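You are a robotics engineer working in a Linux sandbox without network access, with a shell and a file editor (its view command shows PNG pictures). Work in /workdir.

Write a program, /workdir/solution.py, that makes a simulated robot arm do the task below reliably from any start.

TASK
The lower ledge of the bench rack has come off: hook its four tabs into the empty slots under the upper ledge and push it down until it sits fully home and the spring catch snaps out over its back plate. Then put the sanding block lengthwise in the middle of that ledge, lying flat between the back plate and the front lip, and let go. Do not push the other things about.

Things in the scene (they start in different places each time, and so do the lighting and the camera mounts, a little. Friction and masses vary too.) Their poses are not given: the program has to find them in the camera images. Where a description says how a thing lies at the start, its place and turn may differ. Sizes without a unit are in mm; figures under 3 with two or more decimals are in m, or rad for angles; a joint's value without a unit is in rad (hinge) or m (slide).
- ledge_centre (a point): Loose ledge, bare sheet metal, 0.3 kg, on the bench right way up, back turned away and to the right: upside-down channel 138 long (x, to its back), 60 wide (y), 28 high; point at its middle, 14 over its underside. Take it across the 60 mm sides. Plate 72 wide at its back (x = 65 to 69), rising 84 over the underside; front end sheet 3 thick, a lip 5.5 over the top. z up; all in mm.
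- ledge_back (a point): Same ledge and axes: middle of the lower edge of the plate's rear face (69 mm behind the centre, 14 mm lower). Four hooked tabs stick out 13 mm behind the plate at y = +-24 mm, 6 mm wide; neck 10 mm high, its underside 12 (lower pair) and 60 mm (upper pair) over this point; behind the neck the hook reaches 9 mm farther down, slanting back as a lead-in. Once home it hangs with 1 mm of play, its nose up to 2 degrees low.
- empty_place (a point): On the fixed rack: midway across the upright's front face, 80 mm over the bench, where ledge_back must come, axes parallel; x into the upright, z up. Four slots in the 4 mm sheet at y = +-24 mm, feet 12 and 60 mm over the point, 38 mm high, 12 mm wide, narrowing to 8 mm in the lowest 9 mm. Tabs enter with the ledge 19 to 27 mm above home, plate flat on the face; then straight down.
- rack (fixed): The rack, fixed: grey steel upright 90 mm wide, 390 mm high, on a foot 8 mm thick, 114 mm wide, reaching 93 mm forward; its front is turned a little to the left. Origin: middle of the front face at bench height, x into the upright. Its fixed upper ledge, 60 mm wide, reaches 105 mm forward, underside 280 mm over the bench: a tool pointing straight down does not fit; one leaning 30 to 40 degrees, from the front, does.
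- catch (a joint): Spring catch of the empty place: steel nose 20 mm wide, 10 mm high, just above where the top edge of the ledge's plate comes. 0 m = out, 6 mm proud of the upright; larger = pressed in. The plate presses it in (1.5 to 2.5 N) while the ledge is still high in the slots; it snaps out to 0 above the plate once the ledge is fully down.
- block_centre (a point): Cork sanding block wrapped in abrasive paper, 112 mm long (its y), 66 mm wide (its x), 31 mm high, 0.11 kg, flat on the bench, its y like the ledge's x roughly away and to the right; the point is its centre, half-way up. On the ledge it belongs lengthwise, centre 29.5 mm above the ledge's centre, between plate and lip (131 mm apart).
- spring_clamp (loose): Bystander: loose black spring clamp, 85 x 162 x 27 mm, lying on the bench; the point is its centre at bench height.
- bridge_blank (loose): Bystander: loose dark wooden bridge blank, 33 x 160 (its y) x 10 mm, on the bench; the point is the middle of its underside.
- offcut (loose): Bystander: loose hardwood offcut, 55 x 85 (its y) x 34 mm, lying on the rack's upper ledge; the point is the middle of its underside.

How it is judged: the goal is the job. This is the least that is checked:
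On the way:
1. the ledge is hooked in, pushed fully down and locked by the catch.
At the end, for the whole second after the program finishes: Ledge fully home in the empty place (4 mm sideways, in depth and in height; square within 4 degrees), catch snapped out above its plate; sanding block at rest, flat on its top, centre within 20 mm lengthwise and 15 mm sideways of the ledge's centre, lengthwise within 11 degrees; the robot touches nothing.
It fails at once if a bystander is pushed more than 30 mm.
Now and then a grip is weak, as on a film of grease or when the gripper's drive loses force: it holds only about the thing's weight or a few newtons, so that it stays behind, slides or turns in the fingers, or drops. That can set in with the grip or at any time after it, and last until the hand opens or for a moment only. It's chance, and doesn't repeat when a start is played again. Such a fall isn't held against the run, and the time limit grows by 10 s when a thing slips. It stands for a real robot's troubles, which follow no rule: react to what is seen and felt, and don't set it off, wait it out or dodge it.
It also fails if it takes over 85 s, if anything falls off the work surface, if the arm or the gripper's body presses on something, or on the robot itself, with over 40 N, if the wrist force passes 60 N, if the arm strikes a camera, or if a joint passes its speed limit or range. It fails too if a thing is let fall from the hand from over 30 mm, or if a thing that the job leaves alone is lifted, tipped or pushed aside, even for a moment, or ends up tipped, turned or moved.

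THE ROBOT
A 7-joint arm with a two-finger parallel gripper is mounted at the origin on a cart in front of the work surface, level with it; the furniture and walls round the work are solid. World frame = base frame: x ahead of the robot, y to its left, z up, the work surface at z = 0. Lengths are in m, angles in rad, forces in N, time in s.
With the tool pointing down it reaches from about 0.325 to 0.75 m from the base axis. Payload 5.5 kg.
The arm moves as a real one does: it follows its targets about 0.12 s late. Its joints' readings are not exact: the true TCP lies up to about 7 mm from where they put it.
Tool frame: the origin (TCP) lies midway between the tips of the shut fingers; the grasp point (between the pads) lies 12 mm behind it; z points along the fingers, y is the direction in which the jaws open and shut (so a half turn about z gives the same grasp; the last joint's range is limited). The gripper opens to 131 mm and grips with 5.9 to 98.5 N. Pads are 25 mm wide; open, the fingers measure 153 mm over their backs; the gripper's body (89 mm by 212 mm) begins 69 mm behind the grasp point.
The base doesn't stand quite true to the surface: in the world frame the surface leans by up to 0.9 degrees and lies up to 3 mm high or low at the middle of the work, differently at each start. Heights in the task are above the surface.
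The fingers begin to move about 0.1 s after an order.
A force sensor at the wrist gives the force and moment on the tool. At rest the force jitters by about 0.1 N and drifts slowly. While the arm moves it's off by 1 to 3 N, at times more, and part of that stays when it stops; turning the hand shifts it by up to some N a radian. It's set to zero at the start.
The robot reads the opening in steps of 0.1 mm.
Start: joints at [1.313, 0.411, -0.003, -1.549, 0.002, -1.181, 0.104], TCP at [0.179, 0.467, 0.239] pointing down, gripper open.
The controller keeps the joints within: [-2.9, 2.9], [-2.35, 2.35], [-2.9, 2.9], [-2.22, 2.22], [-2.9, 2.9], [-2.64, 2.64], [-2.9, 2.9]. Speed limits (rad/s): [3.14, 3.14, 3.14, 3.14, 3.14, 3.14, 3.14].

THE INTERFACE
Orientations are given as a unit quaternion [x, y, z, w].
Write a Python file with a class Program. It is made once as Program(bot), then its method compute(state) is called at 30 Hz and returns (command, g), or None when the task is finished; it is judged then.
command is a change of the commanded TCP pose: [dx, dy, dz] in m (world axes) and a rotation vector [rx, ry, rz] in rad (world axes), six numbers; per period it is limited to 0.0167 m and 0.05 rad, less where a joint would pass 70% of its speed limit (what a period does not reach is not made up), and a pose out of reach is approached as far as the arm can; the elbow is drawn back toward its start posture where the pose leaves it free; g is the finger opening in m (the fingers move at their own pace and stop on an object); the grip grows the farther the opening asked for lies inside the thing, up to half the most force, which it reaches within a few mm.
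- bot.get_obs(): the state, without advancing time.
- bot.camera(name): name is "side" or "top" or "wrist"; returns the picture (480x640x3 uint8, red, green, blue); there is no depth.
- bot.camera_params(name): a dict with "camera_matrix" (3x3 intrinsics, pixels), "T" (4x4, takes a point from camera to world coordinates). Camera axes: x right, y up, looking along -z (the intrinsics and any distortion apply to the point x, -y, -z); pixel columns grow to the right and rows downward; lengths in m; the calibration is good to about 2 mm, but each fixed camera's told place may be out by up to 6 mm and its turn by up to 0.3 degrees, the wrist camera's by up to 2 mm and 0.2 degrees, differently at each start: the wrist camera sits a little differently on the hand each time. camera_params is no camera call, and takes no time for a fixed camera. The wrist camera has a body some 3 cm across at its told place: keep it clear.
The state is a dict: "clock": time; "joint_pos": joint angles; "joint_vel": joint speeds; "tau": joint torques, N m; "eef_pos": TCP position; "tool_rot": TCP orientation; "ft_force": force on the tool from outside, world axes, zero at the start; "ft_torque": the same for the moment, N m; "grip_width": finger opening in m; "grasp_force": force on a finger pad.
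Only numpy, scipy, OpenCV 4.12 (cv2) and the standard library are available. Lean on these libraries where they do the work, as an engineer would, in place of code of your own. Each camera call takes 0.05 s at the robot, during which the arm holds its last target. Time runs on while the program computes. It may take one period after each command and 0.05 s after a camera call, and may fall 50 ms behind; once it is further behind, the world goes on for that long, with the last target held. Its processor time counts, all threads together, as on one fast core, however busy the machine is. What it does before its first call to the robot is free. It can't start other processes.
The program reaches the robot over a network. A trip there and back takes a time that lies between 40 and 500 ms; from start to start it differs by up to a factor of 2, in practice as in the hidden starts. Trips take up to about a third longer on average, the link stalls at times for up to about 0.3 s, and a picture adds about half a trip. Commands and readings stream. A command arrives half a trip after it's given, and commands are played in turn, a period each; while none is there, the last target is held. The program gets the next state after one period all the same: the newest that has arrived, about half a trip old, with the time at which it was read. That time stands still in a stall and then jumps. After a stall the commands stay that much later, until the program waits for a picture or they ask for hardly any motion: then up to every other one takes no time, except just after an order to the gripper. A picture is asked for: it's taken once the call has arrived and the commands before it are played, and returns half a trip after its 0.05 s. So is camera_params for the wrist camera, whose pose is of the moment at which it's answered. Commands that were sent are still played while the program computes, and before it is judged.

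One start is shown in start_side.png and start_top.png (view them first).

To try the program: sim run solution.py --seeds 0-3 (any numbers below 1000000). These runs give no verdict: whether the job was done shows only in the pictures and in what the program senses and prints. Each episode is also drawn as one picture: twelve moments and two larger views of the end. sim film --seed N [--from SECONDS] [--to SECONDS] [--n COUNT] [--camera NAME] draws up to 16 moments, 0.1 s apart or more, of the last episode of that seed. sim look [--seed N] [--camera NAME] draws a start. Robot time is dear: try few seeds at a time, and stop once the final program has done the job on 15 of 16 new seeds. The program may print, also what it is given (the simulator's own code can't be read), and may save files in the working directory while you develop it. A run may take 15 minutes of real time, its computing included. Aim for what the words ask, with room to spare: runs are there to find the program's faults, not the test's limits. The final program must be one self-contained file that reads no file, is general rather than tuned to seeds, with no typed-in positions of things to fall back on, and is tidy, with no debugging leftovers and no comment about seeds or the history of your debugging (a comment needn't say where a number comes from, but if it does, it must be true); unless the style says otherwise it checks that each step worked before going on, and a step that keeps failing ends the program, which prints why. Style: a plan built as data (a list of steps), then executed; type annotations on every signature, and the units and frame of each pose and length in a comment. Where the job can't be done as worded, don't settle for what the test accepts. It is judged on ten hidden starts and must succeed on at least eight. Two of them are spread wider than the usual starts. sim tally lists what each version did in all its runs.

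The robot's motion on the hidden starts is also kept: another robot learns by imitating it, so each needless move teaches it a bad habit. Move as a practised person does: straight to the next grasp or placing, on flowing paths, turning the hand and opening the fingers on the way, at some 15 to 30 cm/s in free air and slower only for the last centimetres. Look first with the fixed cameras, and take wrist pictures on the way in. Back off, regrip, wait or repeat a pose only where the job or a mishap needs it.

View /workdir/start_side.png

View /workdir/start_top.png

```bash
cd /workdir; ls -la; sim --help; sim run --help; sim look --help; sim film --help; nproc; python3 -c "import numpy,scipy,cv2;print(numpy.__version__,scipy.__version__,cv2.__version__)"; pip list 2>/dev/null
```

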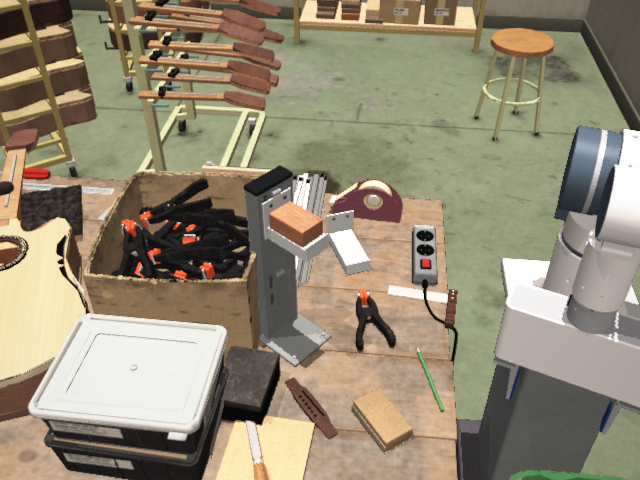

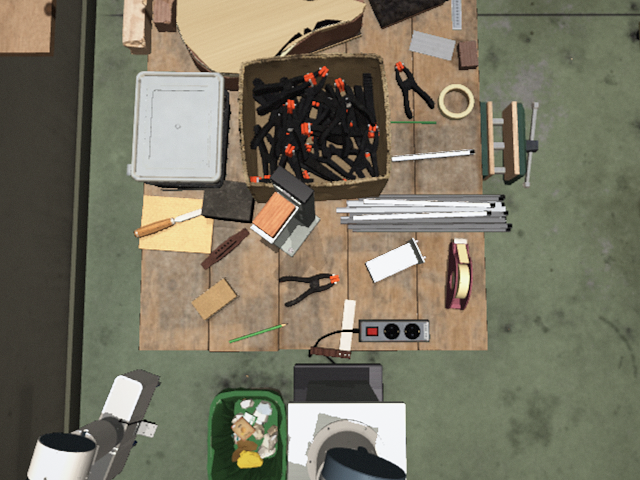

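```text
total 952
drwxr-xr-x  3 agent agent   4096 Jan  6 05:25 .
drwxr-xr-x 23 root  root    4096 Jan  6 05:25 ..
drwxr-xr-x  2 agent agent   4096 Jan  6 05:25 pics
-rw-r--r--  1 agent agent 476580 Jan  1  1970 start_side.png
-rw-r--r--  1 agent agent 480417 Jan  1  1970 start_top.png
usage: sim [-h] {run,look,film,tally} ...

positional arguments:
  {run,look,film,tally}

options:
  -h, --help            show this help message and exit
usage: sim run [-h] [--seeds SEEDS] [--film] program

positional arguments:
  program

options:
  -h, --help     show this help message and exit
  --seeds SEEDS
  --film
usage: sim look [-h] [--seed SEED] [--camera CAMERA]

options:
  -h, --help       show this help message and exit
  --seed SEED
  --camera CAMERA
usage: sim film [-h] [--seed SEED] [--from START] [--to STOP] [--n N]
                [--camera CAMERA]

options:
  -h, --help       show this help message and exit
  --seed SEED
  --from START
  --to STOP
  --n N
  --camera CAMERA
4
2.3.5 1.16.1 4.12.0
```

```bash
cd /workdir; mkdir -p d; cat > probe.py <<'E'
import numpy as np, cv2, pickle, time, os, glob
class Program:
    def __init__(s, bot):
        s.bot=bot
        n=len(glob.glob('d/p*.pkl'))
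        o={}
        print(bot.get_obs())
        for c in ['side','top','wrist']:
            o[c]=bot.camera(c); o[c+'_p']=bot.camera_params(c); print(c,o[c+'_p'],bot.get_obs()['clock'])
        o['obs']=bot.get_obs()
        pickle.dump(o,open('d/p%d_%d.pkl'%(time.time()*1000,os.getpid()),'wb'))
    def compute(s,st):
        return None
E
sim run probe.py --seeds 0-1; ls d pics; sim look --seed 2; ls pics; sim tally
```

```text
seed 0: ran (2.36 s)
  peaks (forces smoothed over 0.04 s; joint_speed as a share of its limit): {'wrist_N': 0.14, 'joint_speed': 0.0}
  printed:
    {'clock': 0.0, 'joint_pos': array([ 1.31263308,  0.41147883, -0.00210563, -1.54924134,  0.00273909,
           -1.18111173,  0.10391491]), 'joint_vel': array([-0.00110388, -0.00120483, -0.00071747,  0.00079387,  0.00073583,
            0.00236137,  0.00011775]), 'tau': array([ 4.69416718e-03, -8.41774443e+01, -5.01271967e+00,  2.99563706e+01,
           -1.89265433e+00, -7.05281340e-03,  1.37918959e-02]), 'eef_pos': array([0.17777338, 0.46727334, 0.23824751]), 'tool_rot': array([ 8.23709320e-01,  5.67011664e-01, -6.39991831e-04, -5.65519715e-04]), 'ft_force': array([0., 0., 0.]), 'ft_torque': array([-0.00221088, -0.00143008, -0.00332551]), 'grasp_force': 0.0, 'grip_width': 0.131145}
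    side {'camera_matrix': array([[648.00987556,   0.        , 330.26678581],
           [  0.        , 648.00987556, 240.82111859],
           [  0.        ,   0.        ,   1.        ]]), 'T': array([[-0.99671471,  0.04471999, -0.06752706,  0.44851256],
           [-0.08037292, -0.64905452,  0.75648425,  1.07576382],
           [-0.00999878,  0.75942633,  0.65051647,  1.05684051],
           [ 0.        ,  0.        ,  0.        ,  1.        ]])} 0.2167
    top {'camera_matrix': array([[537.17807964,   0.        , 320.98168921],
           [  0.        , 537.17807964, 246.85113389],
           [  0.        ,   0.        ,   1.        ]]), 'T': array([[ 2.65884812e-03,  9.95394152e-01, -9.58301215e-02,
             4.32134183e-01],
           [-9.99921077e-01,  1.46972042e-03, -1.24771538e-02,
             8.35641742e-02],
           [-1.22788424e-02,  9.58557332e-02,  9.95319501e-01,
             1.50187833e+00],
           [ 0.00000000e+00,  0.00000000e+00,  0.00000000e+00,
             1.00000000e+00]])} 0.5083
    wrist {'camera_matrix': array([[353.84918839,   0.        , 319.53679714],
           [  0.        , 353.84918839, 239.48493562],
           [  0.        ,   0.        ,   1.        ]]), 'T': array([[ 0.93428905,  0.34493542,  0.09013065,  0.20535229],
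           [-0.35651397,  0.90487563,  0.2325895 ,  0.53655765],
           [-0.00132867, -0.24943866,  0.96838969,  0.42049238],
           [ 0.        ,  0.        ,  0.        ,  1.        ]])} 0.975
seed 1: ran (2.19 s)
  peaks (forces smoothed over 0.04 s; joint_speed as a share of its limit): {'wrist_N': 0.14, 'joint_speed': 0.0}
  printed:
    {'clock': 0.0, 'joint_pos': array([ 1.31279502,  0.41148681, -0.0020958 , -1.55588714,  0.00276529,
           -1.18109811,  0.10389478]), 'joint_vel': array([-0.00095013, -0.0009521 ,  0.00184528,  0.00140778,  0.00053809,
            0.00093091,  0.00087137]), 'tau': array([-7.79925470e-01, -8.32646433e+01, -5.10541602e+00,  2.21052495e+01,
           -1.91748488e+00,  1.86360284e-02,  1.34390771e-02]), 'eef_pos': array([0.17680175, 0.46398155, 0.23610589]), 'tool_rot': array([ 0.8236563 ,  0.56707825, -0.00317151,  0.00158271]), 'ft_force': array([0., 0., 0.]), 'ft_torque': array([ 0.00328164, -0.00750825,  0.00222139]), 'grasp_force': 0.0, 'grip_width': 0.131145}
    side {'camera_matrix': array([[648.00987556,   0.        , 330.26678581],
           [  0.        , 648.00987556, 240.82111859],
           [  0.        ,   0.        ,   1.        ]]), 'T': array([[-0.9979839 ,  0.04642539, -0.04327605,  0.47910566],
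           [-0.0631022 , -0.6527451 ,  0.75494499,  1.09042353],
           [ 0.00680039,  0.75615376,  0.65435865,  1.069009  ],
           [ 0.        ,  0.        ,  0.        ,  1.        ]])} 0.1833
    top {'camera_matrix': array([[537.17807964,   0.        , 320.98168921],
           [  0.        , 537.17807964, 246.85113389],
           [  0.        ,   0.        ,   1.        ]]), 'T': array([[-1.92794517e-02,  9.98063495e-01, -5.91401981e-02,
             4.50091919e-01],
           [-9.99813962e-01, -1.92109679e-02,  1.72639325e-03,
             8.66408155e-02],
           [ 5.86909641e-04,  5.91624796e-02,  9.98248194e-01,
             1.49584913e+00],
           [ 0.00000000e+00,  0.00000000e+00,  0.00000000e+00,
             1.00000000e+00]])} 0.4417
    wrist {'camera_matrix': array([[353.84918839,   0.        , 319.53679714],
           [  0.        , 353.84918839, 239.48493562],
           [  0.        ,   0.        ,   1.        ]]), 'T': array([[ 9.34343768e-01,  3.44342958e-01,  9.18131288e-02,
             2.04672016e-01],
           [-3.56372412e-01,  9.03273900e-01,  2.38945528e-01,
             5.34389906e-01],
           [-6.53192924e-04, -2.55976932e-01,  9.66682670e-01,
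             4.17802666e-01],
           [ 0.00000000e+00,  0.00000000e+00,  0.00000000e+00,
             1.00000000e+00]])} 0.825
2 run
d:
p1799213175413_870.pkl
p1799213175474_869.pkl

pics:
picture: /workdir/pics/look_1.png
look_1.png
version 1, probe.py: 2 runs, on seeds 0-1; peak wrist force 0 N, highest fall 0 mm, largest shift of a thing to be left alone 0 mm
The program as it stands hasn't run.
```

View /workdir/pics/look_1.png

```bash
cd /workdir; cat > v.py <<'E'
import pickle,glob,cv2,numpy as np
fs=sorted(glob.glob('d/p*.pkl'))
o=pickle.load(open(fs[0],'rb'))
cv2.imwrite('a.png',cv2.resize(o['top'][150:350,170:450,::-1],None,fx=4.5,fy=4.5,interpolation=cv2.INTER_CUBIC))
cv2.imwrite('b.png',cv2.resize(o['side'][150:470,200:470,::-1],None,fx=4,fy=4,interpolation=cv2.INTER_CUBIC))
cv2.imwrite('c.png',o['wrist'][:,:,::-1])
E
python3 v.py
```

View /workdir/a.png

View /workdir/b.png

View /workdir/c.png

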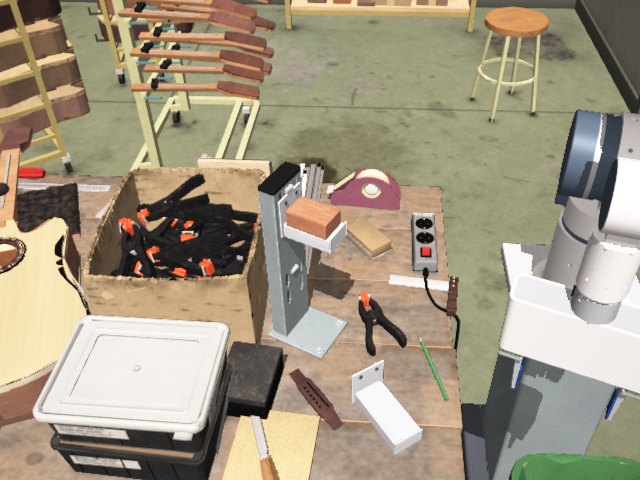

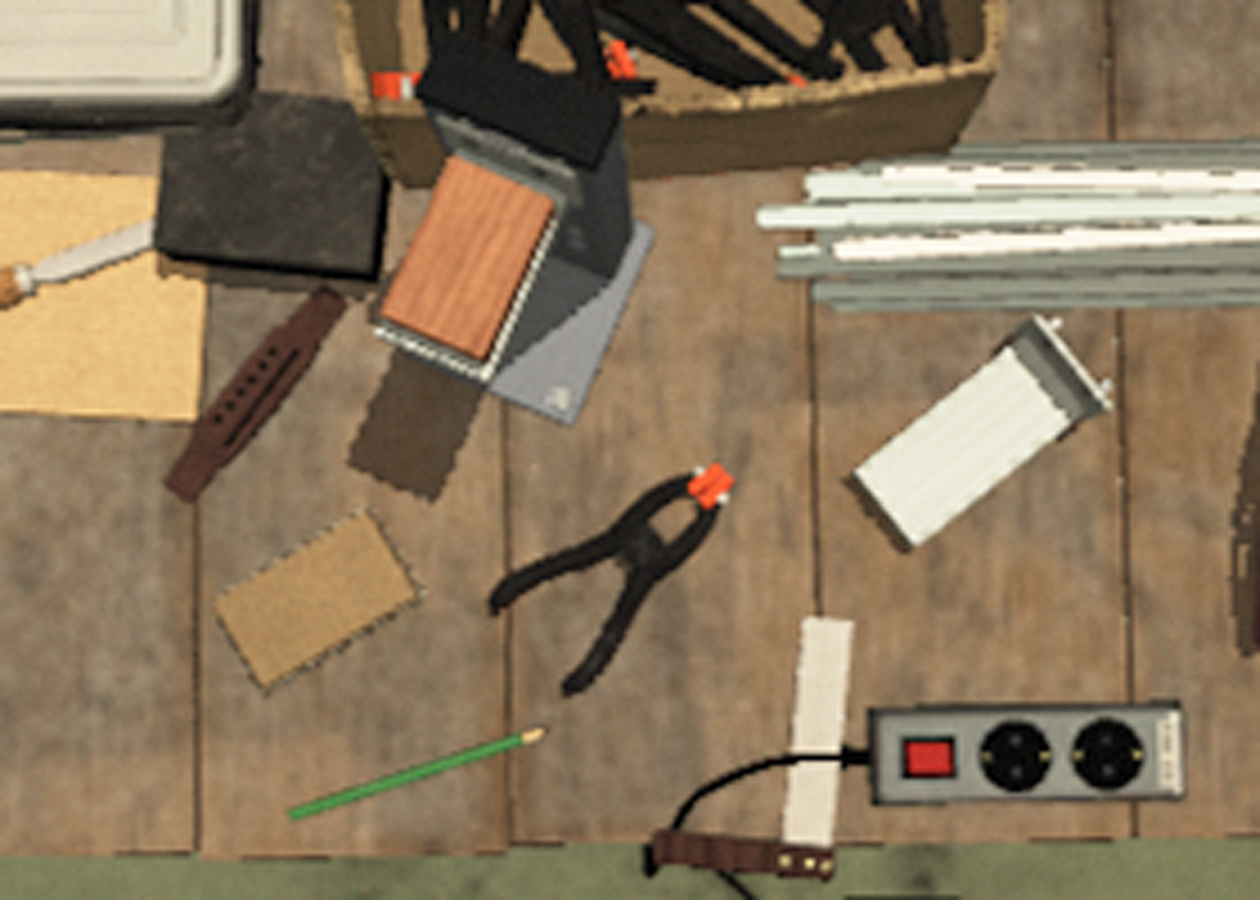

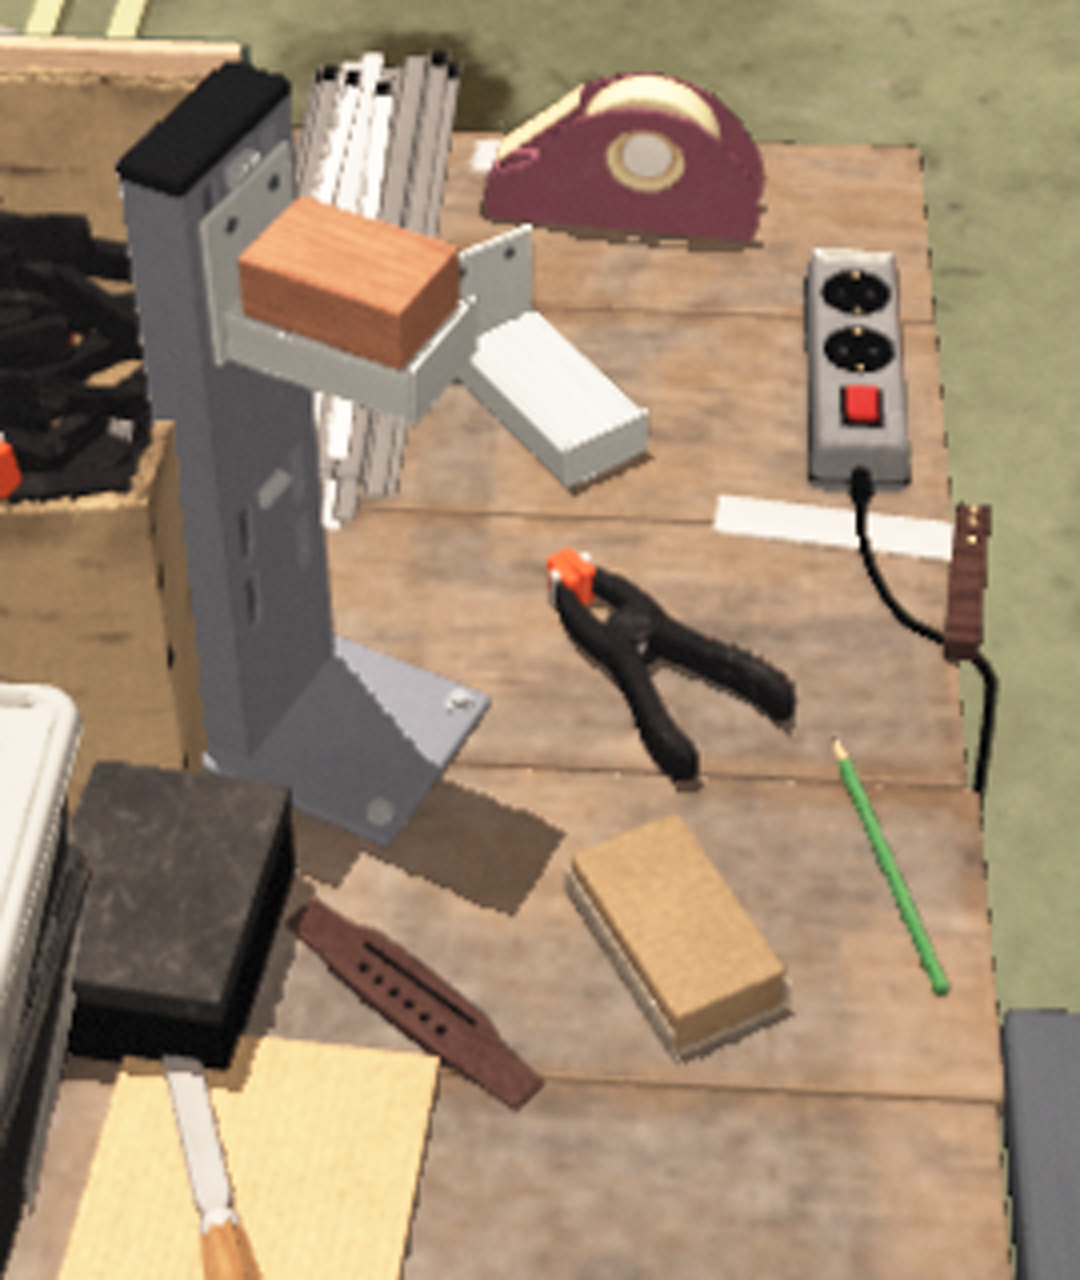

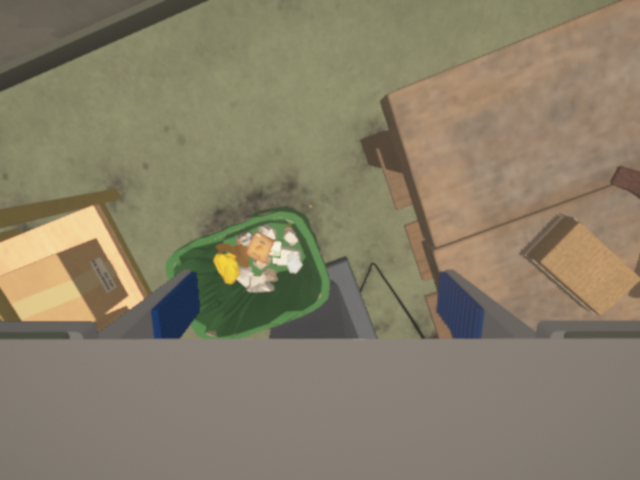

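```bash
cd /workdir; for s in 3 4 5 6 7 8 9 10 11 12 13 14; do sim look --seed $s --camera top; done; for s in 3 4 5 6 7 8 9 10 11 12 13 14; do sim look --seed $s --camera side; done >/dev/null; cat > v.py <<'E'
import cv2,numpy as np
ims=[cv2.resize(cv2.imread('pics/look_%d.png'%i)[140:370,140:490],None,fx=1.3,fy=1.3) for i in range(2,14)]
cv2.imwrite('a.png',np.vstack([np.hstack(ims[i:i+4]) for i in (0,4,8)]))
ims=[cv2.resize(cv2.imread('pics/look_%d.png'%i)[140:480,180:500],None,fx=1.3,fy=1.3) for i in range(14,26)]
cv2.imwrite('b.png',np.vstack([np.hstack(ims[i:i+4]) for i in (0,4,8)]))
E
python3 v.py
```

View /workdir/a.png

View /workdir/b.png

```text
picture: /workdir/pics/look_2.png
picture: /workdir/pics/look_3.png
picture: /workdir/pics/look_4.png
picture: /workdir/pics/look_5.png
picture: /workdir/pics/look_6.png
picture: /workdir/pics/look_7.png
picture: /workdir/pics/look_8.png
picture: /workdir/pics/look_9.png
picture: /workdir/pics/look_10.png
picture: /workdir/pics/look_11.png
picture: /workdir/pics/look_12.png
picture: /workdir/pics/look_13.png
```

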